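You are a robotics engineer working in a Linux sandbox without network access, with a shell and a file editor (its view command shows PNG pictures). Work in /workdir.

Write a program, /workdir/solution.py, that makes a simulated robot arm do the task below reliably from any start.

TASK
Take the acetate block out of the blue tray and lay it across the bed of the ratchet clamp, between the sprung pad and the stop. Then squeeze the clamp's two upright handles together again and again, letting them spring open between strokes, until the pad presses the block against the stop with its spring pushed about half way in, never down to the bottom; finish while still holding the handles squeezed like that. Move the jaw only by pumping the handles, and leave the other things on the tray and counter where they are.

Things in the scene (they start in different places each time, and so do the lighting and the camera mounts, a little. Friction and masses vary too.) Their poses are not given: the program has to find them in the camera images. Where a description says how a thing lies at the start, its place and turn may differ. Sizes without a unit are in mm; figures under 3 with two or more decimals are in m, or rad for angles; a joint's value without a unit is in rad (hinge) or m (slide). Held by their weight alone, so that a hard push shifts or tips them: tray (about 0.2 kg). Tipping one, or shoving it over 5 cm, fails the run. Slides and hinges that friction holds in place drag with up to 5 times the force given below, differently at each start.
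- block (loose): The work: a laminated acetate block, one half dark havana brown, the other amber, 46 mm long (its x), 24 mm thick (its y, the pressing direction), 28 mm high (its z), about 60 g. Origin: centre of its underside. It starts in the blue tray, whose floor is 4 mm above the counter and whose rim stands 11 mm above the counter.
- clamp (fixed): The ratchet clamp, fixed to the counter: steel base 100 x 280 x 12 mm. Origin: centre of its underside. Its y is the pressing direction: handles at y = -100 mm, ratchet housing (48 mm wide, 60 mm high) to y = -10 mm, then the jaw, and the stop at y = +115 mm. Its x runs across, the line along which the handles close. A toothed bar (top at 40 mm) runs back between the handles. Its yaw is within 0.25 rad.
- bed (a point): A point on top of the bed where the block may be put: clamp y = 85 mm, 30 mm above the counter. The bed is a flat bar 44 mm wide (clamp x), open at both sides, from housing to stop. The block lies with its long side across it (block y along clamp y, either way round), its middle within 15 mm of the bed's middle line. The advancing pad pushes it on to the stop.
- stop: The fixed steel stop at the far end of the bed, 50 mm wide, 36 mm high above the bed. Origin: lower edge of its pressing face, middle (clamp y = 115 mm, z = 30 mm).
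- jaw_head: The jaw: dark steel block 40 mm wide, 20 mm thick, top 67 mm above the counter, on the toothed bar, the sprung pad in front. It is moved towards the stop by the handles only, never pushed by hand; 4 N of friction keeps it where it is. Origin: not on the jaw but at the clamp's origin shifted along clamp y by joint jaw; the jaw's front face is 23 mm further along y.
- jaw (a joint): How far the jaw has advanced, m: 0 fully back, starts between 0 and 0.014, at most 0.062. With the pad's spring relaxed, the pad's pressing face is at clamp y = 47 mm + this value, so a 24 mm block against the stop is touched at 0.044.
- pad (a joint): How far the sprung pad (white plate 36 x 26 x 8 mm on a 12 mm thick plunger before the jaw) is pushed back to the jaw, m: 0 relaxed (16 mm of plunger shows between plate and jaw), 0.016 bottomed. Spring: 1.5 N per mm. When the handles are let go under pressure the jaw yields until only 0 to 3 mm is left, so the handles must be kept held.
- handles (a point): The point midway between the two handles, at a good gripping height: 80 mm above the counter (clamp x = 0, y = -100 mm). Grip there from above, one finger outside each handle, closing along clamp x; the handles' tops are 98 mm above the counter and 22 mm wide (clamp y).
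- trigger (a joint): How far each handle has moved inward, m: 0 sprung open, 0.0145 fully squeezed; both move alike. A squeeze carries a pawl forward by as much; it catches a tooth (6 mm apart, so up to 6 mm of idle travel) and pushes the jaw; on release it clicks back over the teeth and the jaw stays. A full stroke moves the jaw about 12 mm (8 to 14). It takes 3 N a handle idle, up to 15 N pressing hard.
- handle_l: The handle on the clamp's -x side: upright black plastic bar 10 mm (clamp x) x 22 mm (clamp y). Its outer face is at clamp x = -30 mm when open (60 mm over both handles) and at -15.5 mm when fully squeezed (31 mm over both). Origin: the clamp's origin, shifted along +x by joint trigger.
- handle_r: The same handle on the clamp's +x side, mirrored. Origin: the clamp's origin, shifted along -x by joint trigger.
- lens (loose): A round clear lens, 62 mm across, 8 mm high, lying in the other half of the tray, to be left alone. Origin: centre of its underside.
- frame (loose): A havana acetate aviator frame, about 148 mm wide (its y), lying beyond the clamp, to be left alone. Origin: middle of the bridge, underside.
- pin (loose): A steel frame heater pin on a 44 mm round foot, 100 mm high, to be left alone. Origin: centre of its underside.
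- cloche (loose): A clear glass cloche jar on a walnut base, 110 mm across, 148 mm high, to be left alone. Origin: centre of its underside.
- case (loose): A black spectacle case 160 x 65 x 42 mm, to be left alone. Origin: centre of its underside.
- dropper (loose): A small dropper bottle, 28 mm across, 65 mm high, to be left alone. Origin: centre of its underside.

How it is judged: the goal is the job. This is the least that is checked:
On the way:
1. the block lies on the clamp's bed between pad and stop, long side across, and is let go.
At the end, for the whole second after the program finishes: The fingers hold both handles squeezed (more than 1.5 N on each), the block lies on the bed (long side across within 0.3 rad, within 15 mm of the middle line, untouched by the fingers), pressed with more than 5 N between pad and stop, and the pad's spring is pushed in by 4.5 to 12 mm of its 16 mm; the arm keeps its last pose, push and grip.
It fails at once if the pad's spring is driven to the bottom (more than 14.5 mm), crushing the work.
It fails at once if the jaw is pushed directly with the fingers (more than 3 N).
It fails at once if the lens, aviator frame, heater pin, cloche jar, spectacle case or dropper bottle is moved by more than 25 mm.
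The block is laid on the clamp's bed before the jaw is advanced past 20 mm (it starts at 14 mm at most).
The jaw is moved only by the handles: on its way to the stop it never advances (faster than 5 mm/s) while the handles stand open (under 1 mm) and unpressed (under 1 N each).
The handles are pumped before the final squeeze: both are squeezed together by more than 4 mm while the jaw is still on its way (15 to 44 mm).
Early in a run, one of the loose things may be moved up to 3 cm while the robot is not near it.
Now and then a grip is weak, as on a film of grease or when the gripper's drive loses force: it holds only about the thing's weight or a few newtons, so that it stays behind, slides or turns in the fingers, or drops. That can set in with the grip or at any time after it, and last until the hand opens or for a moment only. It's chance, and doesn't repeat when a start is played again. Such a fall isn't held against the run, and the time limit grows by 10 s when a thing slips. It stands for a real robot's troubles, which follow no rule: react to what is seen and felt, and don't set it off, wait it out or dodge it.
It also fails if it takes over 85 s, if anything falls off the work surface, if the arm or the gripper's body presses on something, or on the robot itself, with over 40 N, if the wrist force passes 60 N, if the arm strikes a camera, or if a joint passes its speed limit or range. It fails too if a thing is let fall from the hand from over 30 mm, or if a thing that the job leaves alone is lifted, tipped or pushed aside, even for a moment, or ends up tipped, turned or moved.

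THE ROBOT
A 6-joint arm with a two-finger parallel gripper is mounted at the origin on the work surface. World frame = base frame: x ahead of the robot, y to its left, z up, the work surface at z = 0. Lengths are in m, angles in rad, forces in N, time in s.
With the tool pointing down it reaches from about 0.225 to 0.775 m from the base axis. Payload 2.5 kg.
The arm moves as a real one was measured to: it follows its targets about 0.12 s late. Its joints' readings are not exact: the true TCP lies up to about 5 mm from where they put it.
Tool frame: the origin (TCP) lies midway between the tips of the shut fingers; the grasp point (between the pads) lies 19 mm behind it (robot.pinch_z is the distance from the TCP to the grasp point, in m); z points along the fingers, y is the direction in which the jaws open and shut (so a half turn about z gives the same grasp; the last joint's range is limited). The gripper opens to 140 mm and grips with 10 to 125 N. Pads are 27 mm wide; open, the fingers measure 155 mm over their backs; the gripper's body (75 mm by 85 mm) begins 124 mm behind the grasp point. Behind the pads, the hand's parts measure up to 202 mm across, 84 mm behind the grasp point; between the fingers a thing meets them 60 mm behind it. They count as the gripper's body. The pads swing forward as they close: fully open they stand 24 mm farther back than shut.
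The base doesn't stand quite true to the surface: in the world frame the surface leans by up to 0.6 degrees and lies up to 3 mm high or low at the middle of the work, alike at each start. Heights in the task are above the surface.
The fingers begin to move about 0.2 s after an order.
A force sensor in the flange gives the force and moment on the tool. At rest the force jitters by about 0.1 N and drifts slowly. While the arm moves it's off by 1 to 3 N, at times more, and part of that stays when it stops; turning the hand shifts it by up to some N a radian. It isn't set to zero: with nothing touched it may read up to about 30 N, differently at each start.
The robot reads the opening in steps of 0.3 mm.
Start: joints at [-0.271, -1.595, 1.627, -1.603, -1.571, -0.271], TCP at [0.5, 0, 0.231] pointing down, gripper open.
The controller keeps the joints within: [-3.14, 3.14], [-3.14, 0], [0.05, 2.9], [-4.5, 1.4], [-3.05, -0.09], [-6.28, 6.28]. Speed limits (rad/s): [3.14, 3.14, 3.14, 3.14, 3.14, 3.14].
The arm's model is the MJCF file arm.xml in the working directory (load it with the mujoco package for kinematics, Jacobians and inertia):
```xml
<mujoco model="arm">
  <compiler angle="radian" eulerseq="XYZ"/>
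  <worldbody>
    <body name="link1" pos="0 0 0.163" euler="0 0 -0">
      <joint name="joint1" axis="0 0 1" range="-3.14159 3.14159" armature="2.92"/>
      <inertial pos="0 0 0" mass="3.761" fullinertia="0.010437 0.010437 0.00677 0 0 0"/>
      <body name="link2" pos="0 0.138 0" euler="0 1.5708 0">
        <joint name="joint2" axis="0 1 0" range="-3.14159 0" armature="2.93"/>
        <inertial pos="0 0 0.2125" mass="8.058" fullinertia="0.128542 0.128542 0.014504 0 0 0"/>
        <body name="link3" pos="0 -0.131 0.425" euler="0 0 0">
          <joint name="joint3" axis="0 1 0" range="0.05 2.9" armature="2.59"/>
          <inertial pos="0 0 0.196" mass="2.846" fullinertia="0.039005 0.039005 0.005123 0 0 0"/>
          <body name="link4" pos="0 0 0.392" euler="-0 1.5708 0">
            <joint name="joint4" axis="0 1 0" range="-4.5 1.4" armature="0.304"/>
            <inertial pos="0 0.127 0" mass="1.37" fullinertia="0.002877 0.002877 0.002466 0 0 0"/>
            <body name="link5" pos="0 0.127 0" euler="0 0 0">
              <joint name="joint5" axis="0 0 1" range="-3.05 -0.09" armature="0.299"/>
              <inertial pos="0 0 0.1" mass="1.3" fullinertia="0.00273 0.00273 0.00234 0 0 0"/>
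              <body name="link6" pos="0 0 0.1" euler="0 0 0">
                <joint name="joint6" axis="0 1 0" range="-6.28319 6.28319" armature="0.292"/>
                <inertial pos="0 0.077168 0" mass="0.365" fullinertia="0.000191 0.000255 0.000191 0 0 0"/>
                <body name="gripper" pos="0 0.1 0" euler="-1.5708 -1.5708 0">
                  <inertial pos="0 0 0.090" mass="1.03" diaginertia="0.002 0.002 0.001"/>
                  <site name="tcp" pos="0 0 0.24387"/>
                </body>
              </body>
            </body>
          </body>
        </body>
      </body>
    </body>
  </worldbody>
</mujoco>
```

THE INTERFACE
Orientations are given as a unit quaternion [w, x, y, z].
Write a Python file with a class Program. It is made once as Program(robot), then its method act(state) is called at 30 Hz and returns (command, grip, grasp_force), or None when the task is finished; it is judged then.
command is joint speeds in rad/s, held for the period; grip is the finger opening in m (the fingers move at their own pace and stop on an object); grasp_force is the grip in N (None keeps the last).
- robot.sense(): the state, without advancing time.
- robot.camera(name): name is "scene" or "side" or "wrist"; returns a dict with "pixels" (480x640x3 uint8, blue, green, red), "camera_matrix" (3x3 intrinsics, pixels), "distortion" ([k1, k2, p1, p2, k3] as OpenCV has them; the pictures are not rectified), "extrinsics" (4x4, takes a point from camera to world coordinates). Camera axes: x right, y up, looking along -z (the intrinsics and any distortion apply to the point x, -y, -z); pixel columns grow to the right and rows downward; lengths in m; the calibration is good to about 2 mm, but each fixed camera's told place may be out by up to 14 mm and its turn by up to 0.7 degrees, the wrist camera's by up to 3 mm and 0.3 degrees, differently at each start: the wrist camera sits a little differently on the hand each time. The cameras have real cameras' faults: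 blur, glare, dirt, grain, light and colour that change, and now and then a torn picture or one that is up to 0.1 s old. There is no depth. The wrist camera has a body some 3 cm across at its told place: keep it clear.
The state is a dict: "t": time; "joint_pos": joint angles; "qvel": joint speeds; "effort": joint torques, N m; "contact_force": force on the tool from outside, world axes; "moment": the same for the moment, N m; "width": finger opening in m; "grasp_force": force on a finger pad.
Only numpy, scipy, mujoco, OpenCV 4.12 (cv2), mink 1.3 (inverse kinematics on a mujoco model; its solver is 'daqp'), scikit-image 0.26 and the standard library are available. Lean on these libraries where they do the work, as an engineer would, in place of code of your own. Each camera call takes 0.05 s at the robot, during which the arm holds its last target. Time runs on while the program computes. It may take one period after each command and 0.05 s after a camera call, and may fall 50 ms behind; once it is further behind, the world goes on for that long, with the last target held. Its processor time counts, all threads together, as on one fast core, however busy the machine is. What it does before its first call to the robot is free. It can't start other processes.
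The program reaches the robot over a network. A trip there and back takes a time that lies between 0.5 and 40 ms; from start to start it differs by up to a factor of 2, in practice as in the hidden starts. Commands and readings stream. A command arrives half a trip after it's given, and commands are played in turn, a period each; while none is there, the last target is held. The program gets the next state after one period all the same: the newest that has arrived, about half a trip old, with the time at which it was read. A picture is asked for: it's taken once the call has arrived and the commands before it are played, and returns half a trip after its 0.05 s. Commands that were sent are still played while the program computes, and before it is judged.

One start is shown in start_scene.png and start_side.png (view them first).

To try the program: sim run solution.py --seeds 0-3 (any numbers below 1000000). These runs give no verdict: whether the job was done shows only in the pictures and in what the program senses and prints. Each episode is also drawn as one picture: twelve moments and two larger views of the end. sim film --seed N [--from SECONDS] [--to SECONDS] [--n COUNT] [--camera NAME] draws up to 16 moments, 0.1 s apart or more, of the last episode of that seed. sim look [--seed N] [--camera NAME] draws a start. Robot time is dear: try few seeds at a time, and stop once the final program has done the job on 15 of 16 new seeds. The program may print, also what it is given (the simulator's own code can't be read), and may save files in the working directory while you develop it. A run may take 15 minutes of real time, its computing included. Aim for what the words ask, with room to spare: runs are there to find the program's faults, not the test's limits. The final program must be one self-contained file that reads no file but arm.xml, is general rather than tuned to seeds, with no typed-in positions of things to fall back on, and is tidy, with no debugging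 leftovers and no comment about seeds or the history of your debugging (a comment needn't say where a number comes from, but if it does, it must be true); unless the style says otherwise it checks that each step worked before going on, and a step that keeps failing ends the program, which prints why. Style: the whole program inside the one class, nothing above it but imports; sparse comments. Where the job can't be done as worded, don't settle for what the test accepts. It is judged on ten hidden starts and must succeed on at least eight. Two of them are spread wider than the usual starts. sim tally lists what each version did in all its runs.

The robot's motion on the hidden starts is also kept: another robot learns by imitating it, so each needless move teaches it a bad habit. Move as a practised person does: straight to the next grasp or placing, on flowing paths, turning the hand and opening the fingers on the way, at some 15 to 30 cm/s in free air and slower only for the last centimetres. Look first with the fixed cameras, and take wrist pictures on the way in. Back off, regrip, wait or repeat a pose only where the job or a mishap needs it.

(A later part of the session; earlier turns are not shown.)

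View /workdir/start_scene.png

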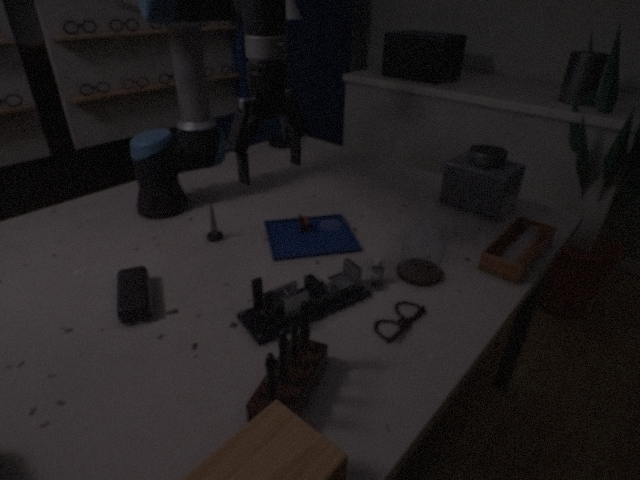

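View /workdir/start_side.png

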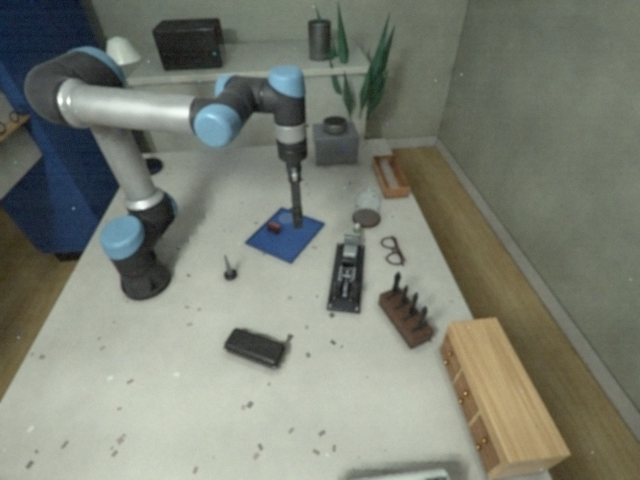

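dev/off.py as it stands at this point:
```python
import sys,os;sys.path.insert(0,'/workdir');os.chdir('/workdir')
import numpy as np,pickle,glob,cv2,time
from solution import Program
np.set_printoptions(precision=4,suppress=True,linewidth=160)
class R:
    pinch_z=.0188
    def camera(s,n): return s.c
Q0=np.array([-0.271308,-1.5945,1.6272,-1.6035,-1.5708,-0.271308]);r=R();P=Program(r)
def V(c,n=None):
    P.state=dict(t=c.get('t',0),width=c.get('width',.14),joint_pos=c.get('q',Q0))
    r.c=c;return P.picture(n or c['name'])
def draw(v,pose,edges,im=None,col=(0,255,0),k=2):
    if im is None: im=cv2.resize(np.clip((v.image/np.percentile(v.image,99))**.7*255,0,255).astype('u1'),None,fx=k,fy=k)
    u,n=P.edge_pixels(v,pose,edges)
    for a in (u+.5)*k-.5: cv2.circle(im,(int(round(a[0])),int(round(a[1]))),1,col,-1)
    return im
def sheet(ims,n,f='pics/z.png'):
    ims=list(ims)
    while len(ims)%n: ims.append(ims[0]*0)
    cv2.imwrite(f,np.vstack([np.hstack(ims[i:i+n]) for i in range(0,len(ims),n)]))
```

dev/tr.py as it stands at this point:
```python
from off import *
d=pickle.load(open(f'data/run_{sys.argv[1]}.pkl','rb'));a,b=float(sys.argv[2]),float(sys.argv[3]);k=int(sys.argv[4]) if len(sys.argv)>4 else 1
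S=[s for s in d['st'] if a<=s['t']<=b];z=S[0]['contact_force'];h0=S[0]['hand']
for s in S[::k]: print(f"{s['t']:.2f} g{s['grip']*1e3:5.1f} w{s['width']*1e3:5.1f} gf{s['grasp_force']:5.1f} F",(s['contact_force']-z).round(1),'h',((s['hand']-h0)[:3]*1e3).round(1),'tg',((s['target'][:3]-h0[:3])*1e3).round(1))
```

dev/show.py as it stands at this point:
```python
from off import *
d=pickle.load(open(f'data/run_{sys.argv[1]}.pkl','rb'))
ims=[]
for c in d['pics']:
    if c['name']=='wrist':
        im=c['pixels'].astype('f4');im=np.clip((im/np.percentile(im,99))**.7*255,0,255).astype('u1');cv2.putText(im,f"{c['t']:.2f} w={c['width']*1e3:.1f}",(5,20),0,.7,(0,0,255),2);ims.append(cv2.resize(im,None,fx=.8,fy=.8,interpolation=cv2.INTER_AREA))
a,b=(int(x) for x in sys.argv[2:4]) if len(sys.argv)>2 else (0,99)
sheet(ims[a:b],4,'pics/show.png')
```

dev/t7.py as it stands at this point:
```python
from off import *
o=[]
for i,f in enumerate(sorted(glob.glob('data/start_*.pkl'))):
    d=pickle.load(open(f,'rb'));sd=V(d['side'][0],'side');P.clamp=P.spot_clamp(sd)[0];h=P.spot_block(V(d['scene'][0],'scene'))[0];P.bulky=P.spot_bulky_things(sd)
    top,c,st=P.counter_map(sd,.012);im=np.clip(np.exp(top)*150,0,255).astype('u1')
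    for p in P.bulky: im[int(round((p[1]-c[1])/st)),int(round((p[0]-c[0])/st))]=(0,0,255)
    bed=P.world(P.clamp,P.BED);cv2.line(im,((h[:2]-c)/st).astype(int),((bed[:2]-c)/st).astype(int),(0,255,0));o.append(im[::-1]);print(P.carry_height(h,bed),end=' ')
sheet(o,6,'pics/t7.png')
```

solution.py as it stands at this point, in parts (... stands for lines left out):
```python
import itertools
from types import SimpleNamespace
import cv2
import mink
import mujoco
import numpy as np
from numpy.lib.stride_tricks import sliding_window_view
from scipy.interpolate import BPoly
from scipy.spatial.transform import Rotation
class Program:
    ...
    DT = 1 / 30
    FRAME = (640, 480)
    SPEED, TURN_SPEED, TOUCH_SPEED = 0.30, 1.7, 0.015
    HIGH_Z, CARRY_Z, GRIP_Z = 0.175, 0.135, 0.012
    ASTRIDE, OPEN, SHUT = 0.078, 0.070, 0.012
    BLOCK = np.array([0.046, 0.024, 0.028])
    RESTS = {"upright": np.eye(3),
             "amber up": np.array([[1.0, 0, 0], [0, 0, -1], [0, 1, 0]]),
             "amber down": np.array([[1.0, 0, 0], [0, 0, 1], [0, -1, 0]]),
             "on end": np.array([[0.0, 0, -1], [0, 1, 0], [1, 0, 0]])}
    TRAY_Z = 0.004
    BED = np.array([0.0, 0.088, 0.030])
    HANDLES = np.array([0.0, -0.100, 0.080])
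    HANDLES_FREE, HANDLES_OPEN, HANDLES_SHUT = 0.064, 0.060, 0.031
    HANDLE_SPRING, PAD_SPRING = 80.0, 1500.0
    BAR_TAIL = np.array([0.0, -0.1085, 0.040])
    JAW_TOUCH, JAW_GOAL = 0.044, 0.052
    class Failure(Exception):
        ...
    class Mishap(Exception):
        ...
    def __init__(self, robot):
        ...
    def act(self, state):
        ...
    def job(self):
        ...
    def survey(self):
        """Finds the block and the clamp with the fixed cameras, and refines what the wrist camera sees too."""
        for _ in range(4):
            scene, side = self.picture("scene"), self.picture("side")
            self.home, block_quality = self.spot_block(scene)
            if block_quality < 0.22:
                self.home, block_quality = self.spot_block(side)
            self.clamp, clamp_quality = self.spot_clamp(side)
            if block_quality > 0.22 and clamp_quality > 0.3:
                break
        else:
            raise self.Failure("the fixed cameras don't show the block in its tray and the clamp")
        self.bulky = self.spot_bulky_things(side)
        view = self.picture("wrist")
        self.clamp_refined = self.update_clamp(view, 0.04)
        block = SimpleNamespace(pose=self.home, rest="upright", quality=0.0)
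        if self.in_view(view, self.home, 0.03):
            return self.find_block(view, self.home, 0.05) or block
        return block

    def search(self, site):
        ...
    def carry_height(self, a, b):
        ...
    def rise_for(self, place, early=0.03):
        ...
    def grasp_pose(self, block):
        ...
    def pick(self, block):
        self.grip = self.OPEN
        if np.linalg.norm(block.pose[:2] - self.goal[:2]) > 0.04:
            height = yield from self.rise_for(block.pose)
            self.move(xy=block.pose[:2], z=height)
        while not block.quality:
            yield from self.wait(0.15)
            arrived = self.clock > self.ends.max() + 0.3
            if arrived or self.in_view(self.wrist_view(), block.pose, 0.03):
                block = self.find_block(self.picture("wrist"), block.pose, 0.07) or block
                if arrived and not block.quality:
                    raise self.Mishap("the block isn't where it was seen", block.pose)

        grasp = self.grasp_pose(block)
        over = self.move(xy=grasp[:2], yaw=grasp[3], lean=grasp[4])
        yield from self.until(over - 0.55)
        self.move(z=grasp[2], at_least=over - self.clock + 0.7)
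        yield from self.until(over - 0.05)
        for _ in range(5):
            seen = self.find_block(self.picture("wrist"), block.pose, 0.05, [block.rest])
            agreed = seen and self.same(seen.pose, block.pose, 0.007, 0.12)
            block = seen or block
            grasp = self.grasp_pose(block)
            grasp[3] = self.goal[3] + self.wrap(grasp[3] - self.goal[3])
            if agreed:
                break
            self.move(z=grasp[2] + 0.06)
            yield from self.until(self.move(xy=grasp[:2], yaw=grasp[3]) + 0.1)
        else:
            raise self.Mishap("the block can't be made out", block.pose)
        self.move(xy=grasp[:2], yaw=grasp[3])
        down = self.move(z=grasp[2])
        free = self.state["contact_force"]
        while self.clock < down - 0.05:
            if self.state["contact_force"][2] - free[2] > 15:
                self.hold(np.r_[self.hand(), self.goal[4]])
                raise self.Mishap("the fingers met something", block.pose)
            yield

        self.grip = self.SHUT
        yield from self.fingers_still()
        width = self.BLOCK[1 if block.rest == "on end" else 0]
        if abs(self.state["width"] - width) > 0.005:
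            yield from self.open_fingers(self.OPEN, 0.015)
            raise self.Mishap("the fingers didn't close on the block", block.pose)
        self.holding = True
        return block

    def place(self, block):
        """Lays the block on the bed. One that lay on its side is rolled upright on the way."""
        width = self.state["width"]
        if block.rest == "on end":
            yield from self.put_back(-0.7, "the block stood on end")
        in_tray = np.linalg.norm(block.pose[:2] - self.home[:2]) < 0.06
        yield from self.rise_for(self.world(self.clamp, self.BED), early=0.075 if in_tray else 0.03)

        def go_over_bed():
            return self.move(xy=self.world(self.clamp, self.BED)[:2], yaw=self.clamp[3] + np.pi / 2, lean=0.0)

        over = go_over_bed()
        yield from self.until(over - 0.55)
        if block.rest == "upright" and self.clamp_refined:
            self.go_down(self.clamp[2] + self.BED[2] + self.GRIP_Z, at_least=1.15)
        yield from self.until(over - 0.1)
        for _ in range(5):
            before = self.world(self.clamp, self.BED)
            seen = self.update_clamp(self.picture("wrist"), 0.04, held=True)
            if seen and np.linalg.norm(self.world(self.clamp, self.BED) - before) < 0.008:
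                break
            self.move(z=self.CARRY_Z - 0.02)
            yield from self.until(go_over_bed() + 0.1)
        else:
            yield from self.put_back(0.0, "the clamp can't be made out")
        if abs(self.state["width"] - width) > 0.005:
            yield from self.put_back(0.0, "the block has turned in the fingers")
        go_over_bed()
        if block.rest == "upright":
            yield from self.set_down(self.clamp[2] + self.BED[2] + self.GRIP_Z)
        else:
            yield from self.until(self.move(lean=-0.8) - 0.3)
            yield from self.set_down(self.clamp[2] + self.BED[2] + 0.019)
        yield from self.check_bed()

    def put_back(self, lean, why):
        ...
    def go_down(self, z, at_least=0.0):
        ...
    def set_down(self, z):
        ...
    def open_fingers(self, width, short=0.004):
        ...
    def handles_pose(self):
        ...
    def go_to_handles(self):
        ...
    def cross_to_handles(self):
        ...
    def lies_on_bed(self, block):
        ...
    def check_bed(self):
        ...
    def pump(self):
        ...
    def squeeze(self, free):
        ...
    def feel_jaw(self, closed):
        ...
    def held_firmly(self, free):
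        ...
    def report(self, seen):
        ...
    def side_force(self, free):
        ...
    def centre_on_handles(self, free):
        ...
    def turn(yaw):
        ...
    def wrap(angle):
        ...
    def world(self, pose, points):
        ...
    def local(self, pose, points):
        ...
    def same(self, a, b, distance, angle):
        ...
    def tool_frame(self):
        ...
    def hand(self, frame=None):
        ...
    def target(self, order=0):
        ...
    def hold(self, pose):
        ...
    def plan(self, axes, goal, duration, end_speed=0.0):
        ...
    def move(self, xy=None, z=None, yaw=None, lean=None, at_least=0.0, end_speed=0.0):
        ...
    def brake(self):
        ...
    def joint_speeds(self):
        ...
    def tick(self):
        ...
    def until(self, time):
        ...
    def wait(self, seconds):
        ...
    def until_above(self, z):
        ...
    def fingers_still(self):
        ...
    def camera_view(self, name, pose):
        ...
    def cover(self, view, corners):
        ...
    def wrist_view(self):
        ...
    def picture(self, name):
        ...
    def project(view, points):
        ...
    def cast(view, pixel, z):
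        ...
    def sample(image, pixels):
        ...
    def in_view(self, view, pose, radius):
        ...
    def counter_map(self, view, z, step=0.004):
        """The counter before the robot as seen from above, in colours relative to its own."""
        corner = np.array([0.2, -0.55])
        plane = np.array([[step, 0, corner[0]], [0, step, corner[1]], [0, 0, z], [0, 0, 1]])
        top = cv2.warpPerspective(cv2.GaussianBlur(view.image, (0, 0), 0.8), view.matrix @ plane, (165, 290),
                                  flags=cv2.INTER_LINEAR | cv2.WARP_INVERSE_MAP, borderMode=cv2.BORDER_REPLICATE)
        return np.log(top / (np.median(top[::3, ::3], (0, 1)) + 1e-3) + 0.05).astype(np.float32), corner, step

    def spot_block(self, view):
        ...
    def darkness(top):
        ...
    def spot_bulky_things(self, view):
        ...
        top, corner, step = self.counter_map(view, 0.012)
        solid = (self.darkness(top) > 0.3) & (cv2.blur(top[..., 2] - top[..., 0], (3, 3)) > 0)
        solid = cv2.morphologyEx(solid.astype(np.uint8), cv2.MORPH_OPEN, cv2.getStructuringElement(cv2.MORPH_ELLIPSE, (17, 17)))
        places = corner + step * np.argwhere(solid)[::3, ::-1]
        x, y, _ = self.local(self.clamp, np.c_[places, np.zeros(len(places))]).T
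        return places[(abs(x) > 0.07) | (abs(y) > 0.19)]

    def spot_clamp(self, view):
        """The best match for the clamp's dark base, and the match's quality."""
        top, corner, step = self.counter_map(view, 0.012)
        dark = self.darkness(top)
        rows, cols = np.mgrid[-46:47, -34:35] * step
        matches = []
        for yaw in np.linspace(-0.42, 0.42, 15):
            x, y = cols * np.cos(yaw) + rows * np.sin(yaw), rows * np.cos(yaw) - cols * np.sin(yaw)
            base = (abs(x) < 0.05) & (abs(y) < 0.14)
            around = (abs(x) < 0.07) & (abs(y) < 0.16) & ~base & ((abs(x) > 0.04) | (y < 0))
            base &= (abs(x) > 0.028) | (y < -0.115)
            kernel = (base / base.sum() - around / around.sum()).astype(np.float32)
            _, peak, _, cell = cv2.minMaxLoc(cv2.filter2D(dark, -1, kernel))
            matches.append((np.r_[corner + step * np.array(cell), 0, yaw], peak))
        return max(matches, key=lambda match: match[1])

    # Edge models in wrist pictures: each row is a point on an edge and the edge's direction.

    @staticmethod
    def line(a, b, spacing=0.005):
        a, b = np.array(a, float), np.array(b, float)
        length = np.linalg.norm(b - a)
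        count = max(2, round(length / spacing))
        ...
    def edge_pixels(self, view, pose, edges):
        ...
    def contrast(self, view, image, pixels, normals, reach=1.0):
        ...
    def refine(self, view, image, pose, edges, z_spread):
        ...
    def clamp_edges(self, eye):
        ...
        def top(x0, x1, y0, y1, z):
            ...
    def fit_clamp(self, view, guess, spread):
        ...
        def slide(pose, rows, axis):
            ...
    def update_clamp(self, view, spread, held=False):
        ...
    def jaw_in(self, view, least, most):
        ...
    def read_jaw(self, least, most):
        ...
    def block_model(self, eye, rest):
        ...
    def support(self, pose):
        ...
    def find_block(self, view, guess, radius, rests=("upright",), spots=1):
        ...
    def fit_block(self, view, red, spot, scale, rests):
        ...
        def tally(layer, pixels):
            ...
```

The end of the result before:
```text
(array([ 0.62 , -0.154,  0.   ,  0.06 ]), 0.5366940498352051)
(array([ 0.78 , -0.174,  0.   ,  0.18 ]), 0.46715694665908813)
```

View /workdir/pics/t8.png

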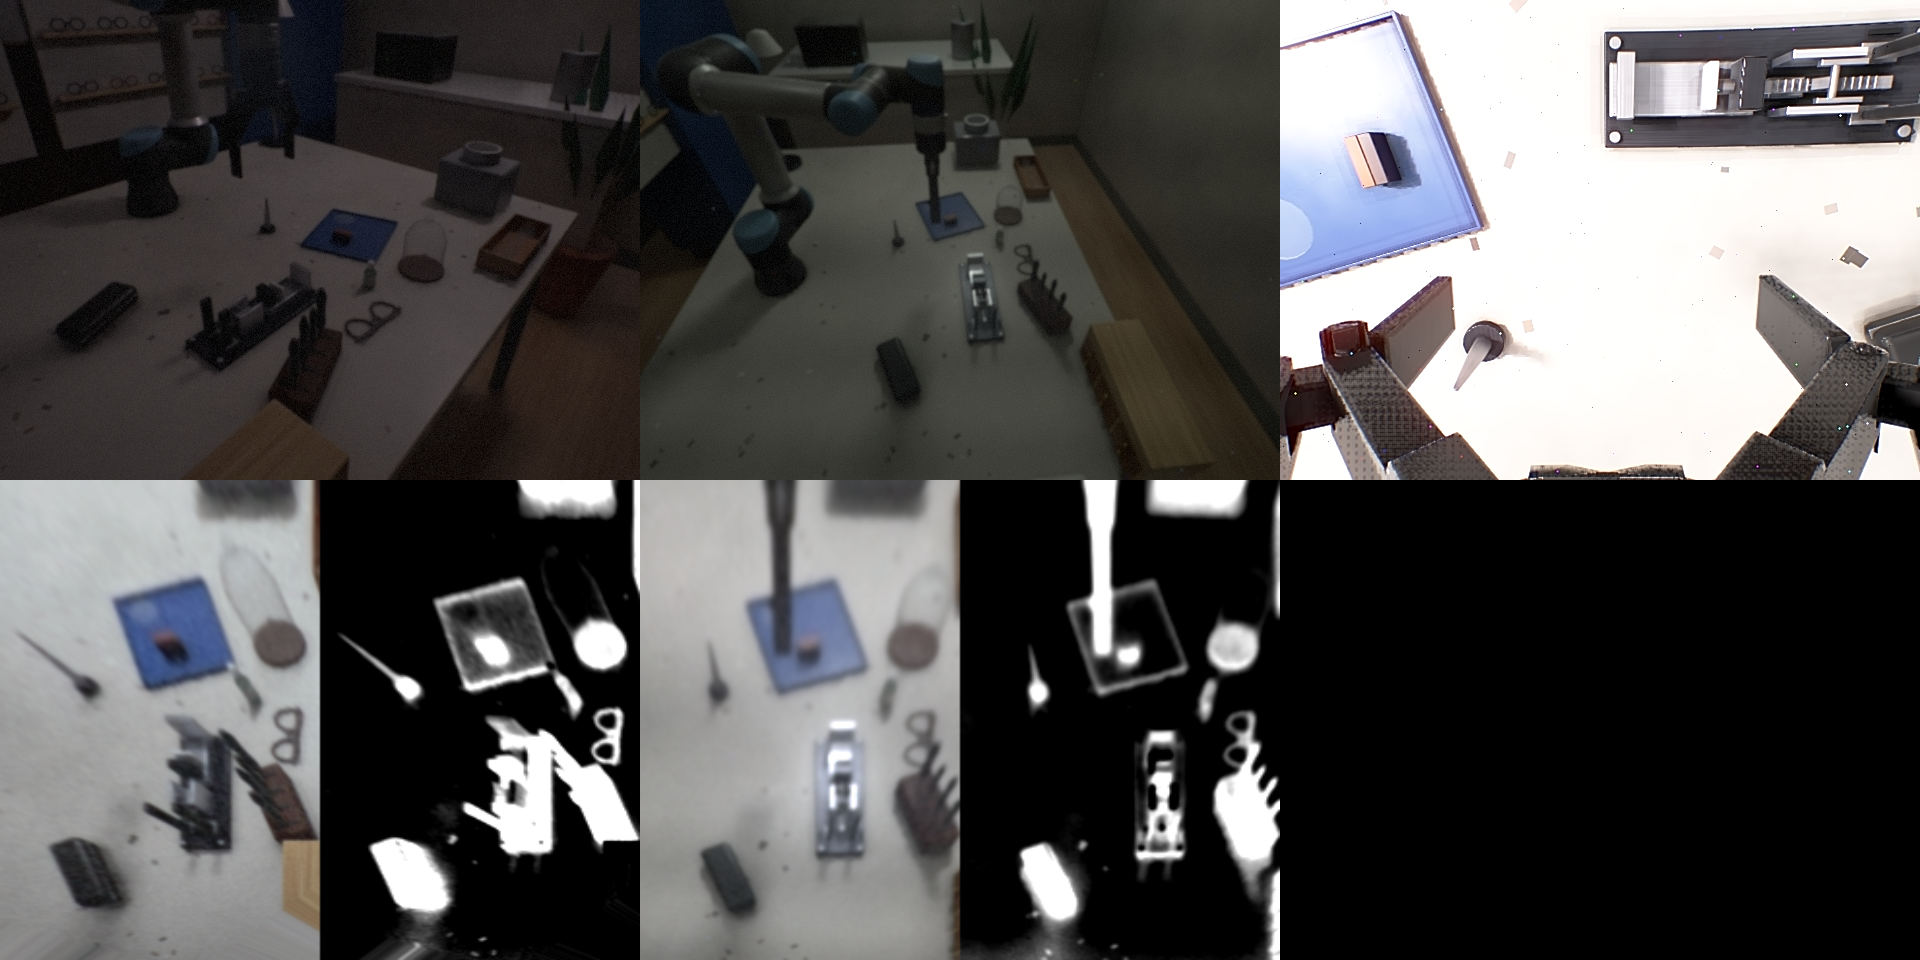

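```bash
cd /workdir; python - <<'E'
s=open('solution.py').read()
def rep(a,b):
    global s
    assert s.count(a)>=1,a
    s=s.replace(a,b)
def between(a,b,new):
    global s
    i=s.index(a);j=s.index(b,i);s=s[:i]+new+s[j:]
between('    def spot_clamp(self, view):','    # Edge models','''    def spot_clamp(self, views):
        """The likeliest poses of the clamp's dark base; glare can pale it in any one view."""
        yaws, matches = np.linspace(-0.42, 0.42, 11), []
        for view in views:
            top, corner, step = self.counter_map(view, 0.012, step=0.005)
            dark = self.darkness(top)
            rows, cols = np.mgrid[-37:38, -27:28] * step
            for yaw in yaws:
                x, y = cols * np.cos(yaw) + rows * np.sin(yaw), rows * np.cos(yaw) - cols * np.sin(yaw)
                base = (abs(x) < 0.051) & (abs(y) < 0.141)
                around = (abs(x) < 0.071) & (abs(y) < 0.161) & ~base & ((abs(x) > 0.04) | (y < 0))
                base &= (abs(x) > 0.028) | (y < -0.115)
                matches.append(cv2.filter2D(dark, -1, (base / base.sum() - around / around.sum()).astype(np.float32)))
        matches = np.reshape(matches, (len(views), len(yaws), *dark.shape))
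        score, poses = (matches.mean(0) + matches.max(0)) / 2, []
        while len(poses) < 3 and score.max() > 0.25:
            turn, row, col = np.unravel_index(score.argmax(), score.shape)
            poses.append(np.r_[corner + step * np.array([col, row]), 0, yaws[turn]])
            print("   cand", poses[-1], score.max())  # DEV
            score[:, max(row - 16, 0):row + 17, max(col - 12, 0):col + 13] = 0
        return poses

''')
rep('''        top = cv2.warpPerspective(cv2.GaussianBlur(view.image, (0, 0), 0.8), view.matrix @ plane, (165, 290),''','''        size = round(0.66 / step), round(1.16 / step)
        top = cv2.warpPerspective(cv2.GaussianBlur(view.image, (0, 0), 0.8), view.matrix @ plane, size,''')
between('            self.clamp, clamp_quality','        block = SimpleNamespace(pose=self.home','''            self.clamp_guesses = self.spot_clamp([scene, side])
            if block_quality > 0.22 and self.clamp_guesses:
                break
        else:
            raise self.Failure("the fixed cameras don't show the block in its tray and the clamp")
        view = self.picture("wrist")
        self.clamp, self.clamp_refined = self.clamp_guesses[0], False
        for guess in self.clamp_guesses:
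            pose, quality = self.fit_clamp(view, guess, 0.045)
            print("   wrist", pose, quality)  # DEV
            if quality > 0.33:
                self.clamp, self.clamp_refined = pose, True
                break
        self.bulky = self.spot_bulky_things(side)
''')
between('        for _ in range(5):\n            before = self.world(self.clamp, self.BED)','        if abs(self.state["width"] - width) > 0.005:\n            yield from self.put_back','''        for look in range(1, 9):
            before = self.world(self.clamp, self.BED)
            seen = self.update_clamp(self.picture("wrist"), 0.045, held=True)
            if seen and np.linalg.norm(self.world(self.clamp, self.BED) - before) < 0.008:
                break
            self.clamp_refined |= seen
            self.move(z=self.CARRY_Z - 0.02 if self.clamp_refined else self.HIGH_Z)
            if not self.clamp_refined and look % 2 == 0:
                self.clamp = self.clamp_guesses[look // 2 % len(self.clamp_guesses)]
            yield from self.until(go_over_bed() + 0.1)
        else:
            raise self.Failure("the wrist camera can't make out the clamp")
''')
open('solution.py','w').write(s)
E
cat > dev/t9.py <<'E'
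from off import *
import io,contextlib
sets=[]
for f in sorted(glob.glob('data/start_*.pkl')):
    d=pickle.load(open(f,'rb'));sets.append((f[5:-4],[d[n][1] for n in('scene','side','wrist')]))
for f in sorted(glob.glob('data/run_*.pkl')): sets.append((f[5:-4],pickle.load(open(f,'rb'))['pics'][:3]))
for name,c in sets:
    sc,sd,w=[V(a,n) for a,n in zip(c,('scene','side','wrist'))];b=io.StringIO();t=time.process_time()
    with contextlib.redirect_stdout(b): G=P.spot_clamp([sc,sd])
    t=time.process_time()-t;sco=[round(float(l.split()[-1]),2) for l in b.getvalue().splitlines()];F=[P.fit_clamp(w,g,.045) for g in G];k=np.argmax([f[1] for f in F])
    print(name,sco,[round(float(f[1]),2) for f in F],F[k][0].round(3),(F[k][0]-G[k]).round(3),round(P.spot_block(sc)[1],2),round(t*1e3))
E
python dev/t9.py
```

```text
start_00 [0.55, 0.39, 0.35] [0.64, 0.0, 0.12] [ 0.462 -0.203 -0.001 -0.212] [-0.013  0.002 -0.001 -0.044] 0.99 55
start_01 [0.68, 0.42, 0.39] [0.69, 0.0, 0.12] [ 0.687 -0.034 -0.    -0.065] [ 0.002  0.026 -0.     0.019] 0.56 50
start_02 [0.7, 0.42, 0.42] [0.49, 0.15, 0.22] [ 0.423 -0.028 -0.001  0.038] [-0.007  0.022 -0.001  0.038] 1.19 49
start_03 [0.67, 0.42, 0.38] [0.63, 0.0, 0.1] [ 0.641 -0.099 -0.     0.007] [ 0.006  0.016 -0.     0.007] 0.33 55
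start_04 [0.46, 0.33, 0.3] [0.66, 0.0, 0.06] [ 0.471 -0.167 -0.003 -0.048] [-0.004  0.018 -0.003 -0.048] 0.61 51
start_05 [0.62, 0.38, 0.36] [0.66, 0.01, 0.14] [ 0.647 -0.192 -0.002 -0.208] [ 0.007  0.013 -0.002 -0.04 ] 1.04 48
start_06 [0.63, 0.37, 0.36] [0.46, 0.11, 0.0] [ 0.492 -0.035 -0.    -0.064] [-0.008 -0.    -0.     0.02 ] 1.07 51
start_07 [0.67, 0.4, 0.38] [0.54, 0.08, 0.12] [ 0.577 -0.027 -0.    -0.233] [ 0.012  0.003 -0.     0.019] 1.04 49
start_08 [0.64, 0.38, 0.36] [0.5, 0.13, 0.0] [ 0.438 -0.167 -0.001  0.151] [-0.002  0.023 -0.001 -0.017] 1.07 51
start_09 [0.58, 0.48, 0.37] [0.63, 0.0, 0.0] [ 0.557 -0.081 -0.002 -0.178] [ 0.007 -0.001 -0.002 -0.01 ] 0.63 46
start_10 [0.51, 0.4, 0.37] [0.64, 0.0, 0.0] [ 0.527 -0.189 -0.     0.133] [ 0.002  0.006 -0.    -0.035] 0.4 48
start_11 [0.55, 0.33, 0.31] [0.54, 0.11, 0.1] [ 0.474 -0.13  -0.001 -0.241] [-0.006  0.005 -0.001  0.011] 1.3 49
run_123404 [0.73, 0.43, 0.43] [0.65, 0.0, 0.09] [ 0.566 -0.199  0.     0.145] [-0.004  0.016  0.    -0.023] 1.68 52
run_13356 [0.64, 0.44, 0.42] [0.58, 0.0, 0.13] [ 0.457 -0.108 -0.002  0.083] [ 0.002 -0.003 -0.002 -0.001] 1.46 48
run_134411 [0.63, 0.37, 0.35] [0.66, 0.01, 0.14] [ 0.646 -0.192 -0.002 -0.208] [ 0.006  0.013 -0.002 -0.04 ] 0.98 49
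run_148822 [0.67, 0.45, 0.44] [0.61, 0.0, 0.01] [ 0.538 -0.163  0.002 -0.196] [ 0.018  0.012  0.002 -0.028] 1.24 47
run_14907 [0.67, 0.42, 0.38] [0.69, 0.0, 0.12] [ 0.687 -0.034 -0.    -0.065] [ 0.002  0.026 -0.     0.019] 0.57 50
run_17308 [0.47, 0.42, 0.4] [0.66, 0.0, 0.0] [ 0.618 -0.137 -0.002  0.003] [-0.002  0.018 -0.002  0.003] 0.84 54
run_22951 [0.47, 0.33, 0.31] [0.66, 0.0, 0.0] [ 0.471 -0.167 -0.002 -0.048] [-0.004  0.018 -0.002 -0.048] 0.58 51
run_31323 [0.67, 0.4, 0.38] [0.54, 0.08, 0.12] [ 0.577 -0.027 -0.    -0.233] [ 0.012  0.003 -0.     0.019] 1.12 46
run_31405 [0.62, 0.34, 0.33] [0.58, 0.03, 0.18] [ 0.559 -0.215 -0.001 -0.09 ] [ 0.014  0.005 -0.001 -0.006] 1.19 48
run_3484 [0.63, 0.38, 0.36] [0.5, 0.12, 0.0] [ 0.438 -0.167 -0.001  0.151] [-0.002  0.023 -0.001 -0.017] 1.06 49
run_39333 [0.58, 0.5, 0.37] [0.63, 0.0, 0.0] [ 0.557 -0.081 -0.002 -0.178] [ 0.007 -0.001 -0.002 -0.01 ] 0.61 50
run_4510 [0.55, 0.38, 0.36] [0.64, 0.0, 0.12] [ 0.462 -0.203 -0.001 -0.212] [-0.013  0.002 -0.001 -0.044] 0.99 47
run_46225 [0.68, 0.44, 0.4] [0.68, 0.02, 0.08] [ 0.51  -0.161 -0.001 -0.246] [ 0.01   0.004 -0.001  0.006] 1.01 49
run_52857 [0.7, 0.42, 0.42] [0.49, 0.15, 0.0] [ 0.423 -0.028 -0.001  0.038] [-0.007  0.022 -0.001  0.038] 1.21 47
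run_55106 [0.61, 0.37, 0.36] [0.46, 0.0, 0.0] [ 0.492 -0.035 -0.    -0.064] [-0.008 -0.    -0.     0.02 ] 1.01 50
run_56701 [0.52, 0.4, 0.37] [0.64, 0.0, 0.0] [ 0.527 -0.189 -0.     0.133] [ 0.002  0.006 -0.    -0.035] 0.39 50
run_59708 [0.67, 0.42, 0.38] [0.63, 0.0, 0.1] [ 0.641 -0.099 -0.     0.007] [ 0.006  0.016 -0.     0.007] 0.33 51
run_61984 [0.63, 0.37, 0.37] [0.58, 0.23, 0.0] [ 0.478 -0.168 -0.001 -0.016] [-0.002  0.007 -0.001 -0.016] 1.19 51
run_75021 [0.69, 0.42, 0.39] [0.57, 0.13, 0.12] [ 0.52  -0.041  0.    -0.208] [ 0.015  0.024  0.    -0.04 ] 0.94 53
run_86770 [0.58, 0.33, 0.3] [0.54, 0.11, 0.0] [ 0.474 -0.13  -0.001 -0.241] [-0.006  0.005 -0.001  0.011] 1.23 48
```

```bash
cd /workdir; python dev/tr.py 46225 3.1 4.7 2 | cut -c1-75; echo; python dev/tr.py 17308 14.4 15.8 2| cut -c1-75; python dev/show.py 123404 0 8; sed -i 's/self.same(seen.pose, block.pose, 0.007, 0.12)/self.same(seen.pose, block.pose, 0.010, 0.2)/; s/self.BED) - before) < 0.008/self.BED) - before) < 0.011/' solution.py
```

View /workdir/pics/show.png

```text
3.12 g 70.0 w 70.0 gf  0.0 F [0. 0. 0.] h [0. 0. 0.] tg [ 0.1  0.1 -3.9]
3.19 g 12.0 w 70.0 gf  0.0 F [-0.4 -0.1  0.3] h [ 0.   0.  -2.3] tg [ 0.1  
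3.26 g 12.0 w 70.0 gf  0.0 F [-0.2 -0.2  1.1] h [ 0.   0.  -3.4] tg [ 0.1  
3.33 g 12.0 w 70.0 gf  0.0 F [-0.4 -0.1  1.3] h [ 0.1  0.  -3.8] tg [ 0.1  
3.39 g 12.0 w 64.2 gf  0.0 F [-0.4 -0.1  0.8] h [ 0.1  0.1 -3.9] tg [ 0.1  
3.46 g 12.0 w 47.6 gf  0.0 F [-0.3 -0.2  1.1] h [ 0.1  0.1 -3.9] tg [ 0.1  
3.52 g 12.0 w 45.4 gf 15.5 F [-0.3 -0.1  2.8] h [ 0.2  0.1 -3.8] tg [ 0.1  
3.59 g 12.0 w 45.4 gf 15.5 F [-0.4  0.   2.4] h [ 0.2  0.1 -3.8] tg [ 0.1  
3.66 g 12.0 w 45.4 gf 15.4 F [-0.3 -0.4  0.8] h [ 0.2  0.1 -3.7] tg [ 0.1  
3.73 g 12.0 w 45.7 gf  6.5 F [ 0.  -0.6 -0.5] h [-0.   0.  -3.1] tg [0.1 0.
3.79 g 12.0 w 45.7 gf  4.2 F [ 0.7 -0.5 -1.8] h [-0.1 -0.1 -0.2] tg [ 0.1  
3.86 g 12.0 w 45.7 gf  3.5 F [ 0.2 -1.2 -0.5] h [-0.2 -0.1  6. ] tg [ 0.1  
3.92 g 12.0 w 36.6 gf  0.0 F [ 0.6  0.5 -0.2] h [-0.1 -0.1 15.9] tg [ 0.1  
3.99 g 70.0 w 13.3 gf  0.0 F [0.4 0.2 0.8] h [-0.  -0.  29.1] tg [ 0.1  0. 
4.06 g 70.0 w 12.0 gf  0.0 F [ 0.6 -0.4  0.7] h [ 0.1  0.1 44.7] tg [ 0.2 -
4.12 g 70.0 w 12.0 gf  0.0 F [-0.4 -0.6  0.9] h [ 0.4  0.1 61.1] tg [ 0.2 -
4.19 g 70.0 w 12.0 gf  0.0 F [ 0.2 -1.   1.7] h [ 0.5  0.1 76.1] tg [ 0.2 -
4.26 g 70.0 w 25.9 gf  0.0 F [-0.1 -0.7  1.3] h [ 0.6  0.1 87.8] tg [  0.2 
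4.33 g 70.0 w 42.8 gf  0.0 F [ 0.3 -0.6  1. ] h [ 0.6  0.1 95.1] tg [  0.2 
4.39 g 70.0 w 59.3 gf  0.0 F [-0.  -0.9  1.4] h [ 0.5  0.1 98.7] tg [  0.2 
4.46 g 70.0 w 69.7 gf  0.0 F [-0.1 -0.6  0.5] h [ 0.3  0.  99.9] tg [  0.2 
4.53 g 70.0 w 70.0 gf  0.0 F [ 0.2 -0.3  0.1] h [  0.2  -0.  100.3] tg [  0

14.43 g 12.0 w 70.0 gf  0.0 F [0. 0. 0.] h [0. 0. 0.] tg [ 0.1  0.  -1.7]
14.49 g 12.0 w 70.0 gf  0.0 F [-0.2 -1.  -0.2] h [ 0.   0.  -1.1] tg [ 0.1 
14.56 g 12.0 w 70.0 gf  0.0 F [-0.5 -1.  -0.1] h [ 0.1  0.  -1.5] tg [ 0.1 
14.62 g 12.0 w 64.2 gf  0.0 F [-0.6 -1.1  0.2] h [ 0.1  0.  -1.6] tg [ 0.1 
14.69 g 12.0 w 47.6 gf  0.0 F [-0.  -0.8  0.6] h [ 0.1  0.  -1.6] tg [ 0.1 
14.76 g 12.0 w 45.0 gf 15.3 F [-0.6 -1.   1.1] h [ 0.2  0.1 -1.5] tg [ 0.1 
14.82 g 12.0 w 45.0 gf 15.3 F [-0.8 -1.   1.7] h [ 0.3  0.1 -1.5] tg [ 0.1 
14.89 g 12.0 w 45.0 gf 15.2 F [-0.1 -0.9 -0.3] h [ 0.2  0.1 -1.5] tg [0.1 0
14.96 g 12.0 w 45.7 gf  7.2 F [-0.9 -1.2 -1.7] h [-0.   0.  -0.8] tg [0.1 0
15.03 g 12.0 w 46.0 gf  1.3 F [-0.4 -1.1 -1.4] h [-0.1 -0.   2.1] tg [ 0.1 
15.09 g 12.0 w 46.0 gf  0.9 F [ 1.2 -0.7 -1.5] h [-0.2 -0.   8.3] tg [ 0.1 
15.16 g 12.0 w 42.1 gf  0.0 F [-0.2 -1.6 -0.9] h [-0.2 -0.  18.2] tg [ 0.1 
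15.22 g 70.0 w 17.8 gf  0.0 F [-0.5 -1.4 -1.1] h [-0.  -0.  31.4] tg [ 0.2 
15.29 g 70.0 w 12.0 gf  0.0 F [-0.5 -1.7  0.1] h [ 0.1  0.  47. ] tg [ 0.2 
15.36 g 70.0 w 12.0 gf  0.0 F [-0.7 -2.1  0.6] h [ 0.4 -0.  63.3] tg [ 0.3 
15.43 g 70.0 w 12.0 gf  0.0 F [-0.1 -0.1 -0.3] h [ 0.6 -0.1 78.3] tg [ 0.3 
15.49 g 70.0 w 25.9 gf  0.0 F [ 0.1 -1.2  0.2] h [ 0.8 -0.1 89.8] tg [  0.2
15.56 g 70.0 w 42.8 gf  0.0 F [-0.4 -1.4  1.2] h [ 0.7 -0.1 97.2] tg [  0.2
15.62 g 70.0 w 59.3 gf  0.0 F [-0.5 -1.3 -0.3] h [  0.6  -0.1 100.7] tg [  
15.69 g 70.0 w 69.7 gf  0.0 F [-0.4 -1.2 -0.4] h [  0.4  -0.1 102. ] tg [  
15.76 g 70.0 w 70.0 gf  0.0 F [-0.6 -1.6 -0.9] h [  0.3  -0.1 102.3] tg [
```

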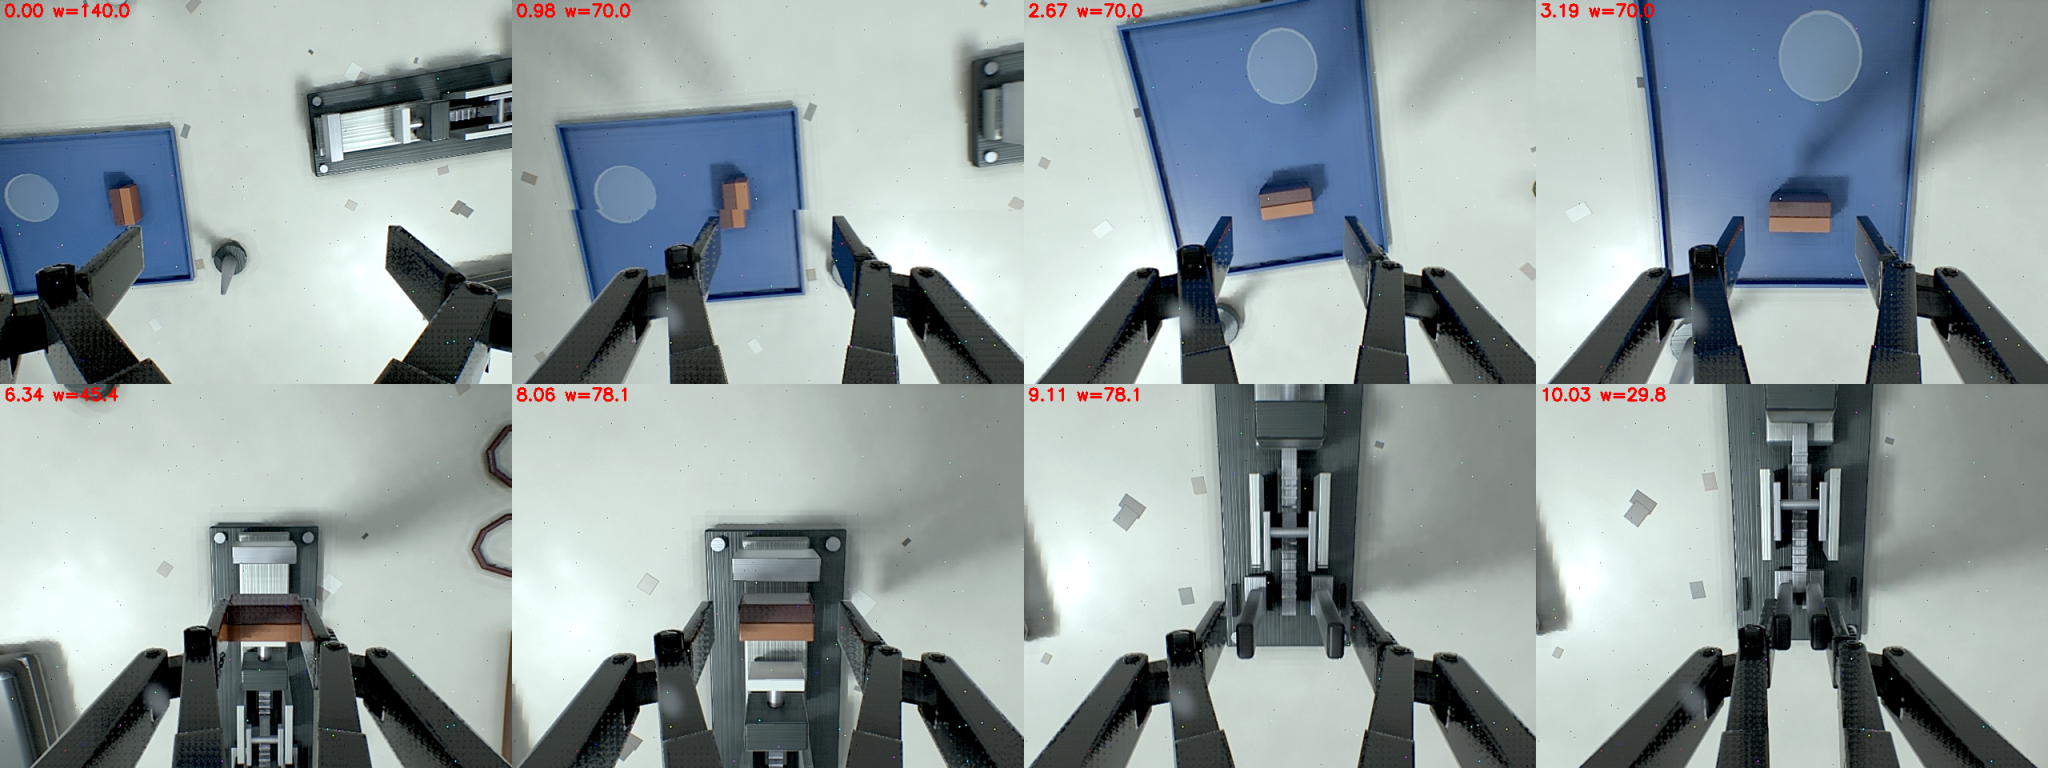

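```bash
cd /workdir; cat >> dev/mk.py <<'E'
open('/workdir/dev/late.py','w').write(src+"""
INJECT=False
_B2=Program
class Program(_B2):
    t0=None; t1=None
    def held_firmly(s,free):
        if s.t1 is None: s.t1=s.clock; print('weak in the final hold, jaw',s.jaw)
        return (yield from super().held_firmly(free))
    def act(s,st):
        r=super().act(st)
        if r is None: return r
        if s.holding and s.t0 is None and s.end_speeds[2] and s.hand()[2]<0.125: s.t0=s.clock
        if s.t0 and s.clock<s.t0+.2: r=(r[0],.052,r[2])
        if s.t1 and s.clock<s.t1+.3: r=(r[0],.056,r[2])
        return r
""")
E
python dev/mk.py; sim run dev/late.py --seeds 20,21,24,26 | grep -v 'printed\|cand\|wrist \['
```

```text
seed 20: ran (36.58 s, 0.89 s of it while the program computed)
  peaks (forces smoothed over 0.04 s; joint_speed as a share of its limit): {'wrist_N': 48.2, 'joint_speed': 0.51}
    0.98 block (array([0.4633, 0.1705, 0.004 , 3.0829]), 'upright', 0.49)
    2.67 block (array([0.463 , 0.1675, 0.0038, 3.2256]), 'upright', 0.61)
    5.99 clamp [ 0.5677 -0.1997 -0.0002  0.1472] 0.67
    Trying again: the block slipped from the fingers.
    7.34 block (array([ 0.5426, -0.1034,  0.0296,  0.1173]), 'upright', 0.51)
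    7.92 block (array([ 0.5418, -0.1025,  0.0297,  0.0251]), 'upright', 0.41)
    9.78 clamp [ 0.5668 -0.1995 -0.0001  0.1408] 0.63
    11.69 clamp [ 0.5675 -0.1996 -0.0007  0.1464] 0.5
    11.69 block (array([ 0.5528, -0.1036,  0.0294,  0.2258]), 'upright', 0.42)
    11.69 block (array([ 0.5533, -0.1034,  0.0288,  3.3945]), 'amber up', 0.48)
    12.28 clamp [ 0.5674 -0.1986 -0.0001  0.1466] 0.54
    12.28 block (array([ 0.5528, -0.1027,  0.03  ,  3.3168]), 'upright', 0.42)
    12.28 block (array([ 0.5528, -0.102 ,  0.0301,  0.2025]), 'amber up', 0.52)
    12.88 clamp [ 0.5674 -0.1986  0.      0.1467] 0.55
    12.88 block (array([ 0.5531, -0.1027,  0.0299,  3.3165]), 'upright', 0.42)
    12.88 block (array([ 0.5529, -0.1023,  0.03  ,  0.1901]), 'amber up', 0.54)
    13.47 clamp [ 0.5674 -0.1986 -0.      0.1467] 0.55
    13.47 block (array([ 0.553 , -0.102 ,  0.0298,  3.307 ]), 'upright', 0.41)
    13.47 block (array([ 0.5528, -0.102 ,  0.0301,  0.1962]), 'amber up', 0.52)
    Trying again: the block doesn't lie properly on the bed.
    14.82 block (array([ 0.553 , -0.1033,  0.0298,  3.3921]), 'amber up', 0.64)
    15.91 block (array([ 0.5551, -0.1114,  0.0302,  3.3628]), 'amber up', 0.37)
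    18.23 clamp [ 0.5675 -0.1993  0.0016  0.1465] 0.67
    23.61 clamp [ 0.5675 -0.1997  0.0003  0.1472] 0.59
    23.61 block (array([ 0.5567, -0.1112,  0.0301,  3.2563]), 'upright', 0.64)
    25.57 stroke w 29.8 jaw 18.2 drag 15.2
    26.67 stroke w 29.8 jaw 23.3 drag 15.2
    27.75 stroke w 29.8 jaw 29.4 drag 15.2
    28.83 stroke w 29.8 jaw 35.3 drag 15.2
    29.92 stroke w 29.8 jaw 41.1 drag 15.2
    31.00 stroke w 29.8 jaw 46.5 drag 15.2
    32.33 stroke w 30.5 jaw 51.0 drag 15.2
    weak in the final hold, jaw 0.05101453106330711
    34.93 stroke w 41.8 jaw 51.4 drag 15.2
    Holding the handles with 15 N; the pad is in by 7.4 mm as felt, 8.5 mm as seen.
    log 123404 t 35.2333
seed 21: ran (24.67 s, 0.58 s of it while the program computed)
  peaks (forces smoothed over 0.04 s; joint_speed as a share of its limit): {'wrist_N': 48.84, 'joint_speed': 0.64}
    0.82 block (array([0.64  , 0.2533, 0.0043, 4.3109]), 'upright', 0.57)
    2.04 block (array([0.6369, 0.2546, 0.0043, 4.2713]), 'upright', 0.55)
    5.49 clamp [ 0.5189 -0.0387  0.0005 -0.2098] 0.73
    6.78 clamp [ 0.5187 -0.0401 -0.0006 -0.2073] 0.63
    6.78 block (array([0.5693, 0.0642, 0.0293, 1.2391]), 'upright', 0.21)
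    6.78 block (array([ 0.5729,  0.0543,  0.0294, -0.0276]), 'upright', 0.27)
    7.37 clamp [ 0.5189 -0.0386 -0.0002 -0.209 ] 0.72
    7.37 block (array([0.523 , 0.0155, 0.0299, 2.4025]), 'upright', 0.2)
    7.37 block (array([0.523 , 0.0155, 0.0299, 2.4025]), 'upright', 0.2)
    7.96 clamp [ 0.5189 -0.0387 -0.0001 -0.2089] 0.72
    7.96 block (array([0.523 , 0.0153, 0.0297, 2.4185]), 'upright', 0.2)
    7.96 block (array([0.523 , 0.0153, 0.0297, 2.4185]), 'upright', 0.2)
    8.55 clamp [ 0.5189 -0.0387 -0.0001 -0.2091] 0.72
    8.55 block (array([0.5229, 0.0152, 0.0299, 2.4033]), 'upright', 0.2)
    8.55 block (array([0.5229, 0.0152, 0.0299, 2.4033]), 'upright', 0.2)
    Trying again: the block doesn't lie properly on the bed.
    9.80 block (array([0.6456, 0.0405, 0.0005, 6.0673]), 'upright', 0.55)
    11.12 block (array([0.6449, 0.0413, 0.0006, 6.0765]), 'upright', 0.61)
    13.57 clamp [ 0.5196 -0.039  -0.0004 -0.2033] 0.71
    15.22 clamp [ 0.519  -0.0392 -0.0017 -0.207 ] 0.56
    15.22 block (array([0.5379, 0.0466, 0.0282, 6.0756]), 'upright', 0.56)
    17.18 stroke w 29.8 jaw 23.0 drag 8.6
    18.27 stroke w 29.8 jaw 35.4 drag 9.3
    19.35 stroke w 29.8 jaw 46.2 drag 9.3
    20.52 stroke w 42.8 jaw 51.6 drag 9.3
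    weak in the final hold, jaw 0.05158319026194582
    23.02 stroke w 42.8 jaw 51.5 drag 9.3
    Holding the handles with 11 N; the pad is in by 7.5 mm as felt, 7.5 mm as seen.
    log 75021 t 23.3167
seed 24: ran (23.12 s, 0.39 s of it while the program computed)
  peaks (forces smoothed over 0.04 s; joint_speed as a share of its limit): {'wrist_N': 59.3, 'joint_speed': 0.41}
    0.00 block (array([0.5543, 0.2176, 0.0022, 0.2353]), 'upright', 0.56)
    2.18 block (array([0.5473, 0.2177, 0.002 , 0.2445]), 'upright', 0.52)
    5.37 clamp [ 0.6124 -0.1369 -0.0026  0.0013] 0.6
    6.62 clamp [ 0.6126 -0.137  -0.0029  0.0027] 0.55
    6.62 block (array([ 0.6266, -0.0495,  0.0271,  0.06  ]), 'upright', 0.53)
    7.14 clamp [ 0.6127 -0.1367 -0.0026  0.003 ] 0.57
    7.14 block (array([ 0.6266, -0.0494,  0.0272,  0.0497]), 'upright', 0.56)
    7.66 clamp [ 0.6127 -0.1366 -0.0026  0.0033] 0.53
    7.66 block (array([ 0.6266, -0.0494,  0.0272,  0.0511]), 'upright', 0.55)
    8.18 clamp [ 0.6127 -0.1365 -0.0025  0.0032] 0.55
    8.18 block (array([ 0.6266, -0.0494,  0.0272,  0.0531]), 'upright', 0.55)
    Trying again: the block doesn't lie properly on the bed.
    9.36 block (array([ 0.6265, -0.0491,  0.0272,  0.0363]), 'upright', 0.59)
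    10.10 block (array([ 0.6264, -0.0488,  0.0273,  0.0161]), 'upright', 0.58)
    11.92 clamp [ 0.6126 -0.1368 -0.0039  0.0043] 0.58
    13.80 clamp [ 0.6127 -0.137  -0.0036  0.0032] 0.53
    13.80 block (array([ 0.61  , -0.0487,  0.0263, -0.016 ]), 'upright', 0.61)
    15.77 stroke w 29.8 jaw 22.9 drag 11.6
    16.86 stroke w 29.8 jaw 34.5 drag 12.2
    17.94 stroke w 29.8 jaw 46.2 drag 12.2
    18.94 stroke w 42.8 jaw 51.3 drag 12.2
    weak in the final hold, jaw 0.05130699901583802
    21.48 stroke w 42.4 jaw 51.4 drag 12.2
    Holding the handles with 13 N; the pad is in by 7.4 mm as felt, 7.3 mm as seen.
    log 17308 t 21.775
seed 26: ran (15.22 s, 1.43 s of it while the program computed)
  peaks (forces smoothed over 0.04 s; joint_speed as a share of its limit): {'wrist_N': 3.23, 'joint_speed': 0.66}
    0.98 block (array([0.4597, 0.1485, 0.0026, 4.2438]), 'upright', 0.45)
    1.60 block (array([0.4614, 0.1502, 0.0027, 4.2061]), 'upright', 0.44)
    5.36 clamp [ 0.4805 -0.1725  0.0002 -0.0178] 0.58
    Trying again: the block slipped from the fingers.
    6.71 block (array([ 0.3714, -0.0702,  0.0009,  0.0072]), 'upright', 0.4)
    8.26 block (array([ 0.3719, -0.0709,  0.0011,  0.0185]), 'upright', 0.38)
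    9.61 block (array([ 0.37  , -0.0561,  0.0012,  3.1438]), 'amber down', 0.26)
    12.25 block (array([0.4384, 0.0474, 0.0012, 2.8004]), 'amber down', 0.26)
    13.61 block (array([ 0.371 , -0.0704,  0.0012,  0.0181]), 'upright', 0.27)
    Stopped: the block is lost.
    log 61984 t 13.6083
seed 20 drawn, picture: /workdir/pics/film_42_20.png
seed 21 drawn, picture: /workdir/pics/film_42_21.png
seed 24 drawn, picture: /workdir/pics/film_42_24.png
seed 26 drawn, picture: /workdir/pics/film_42_26.png
4 run
```

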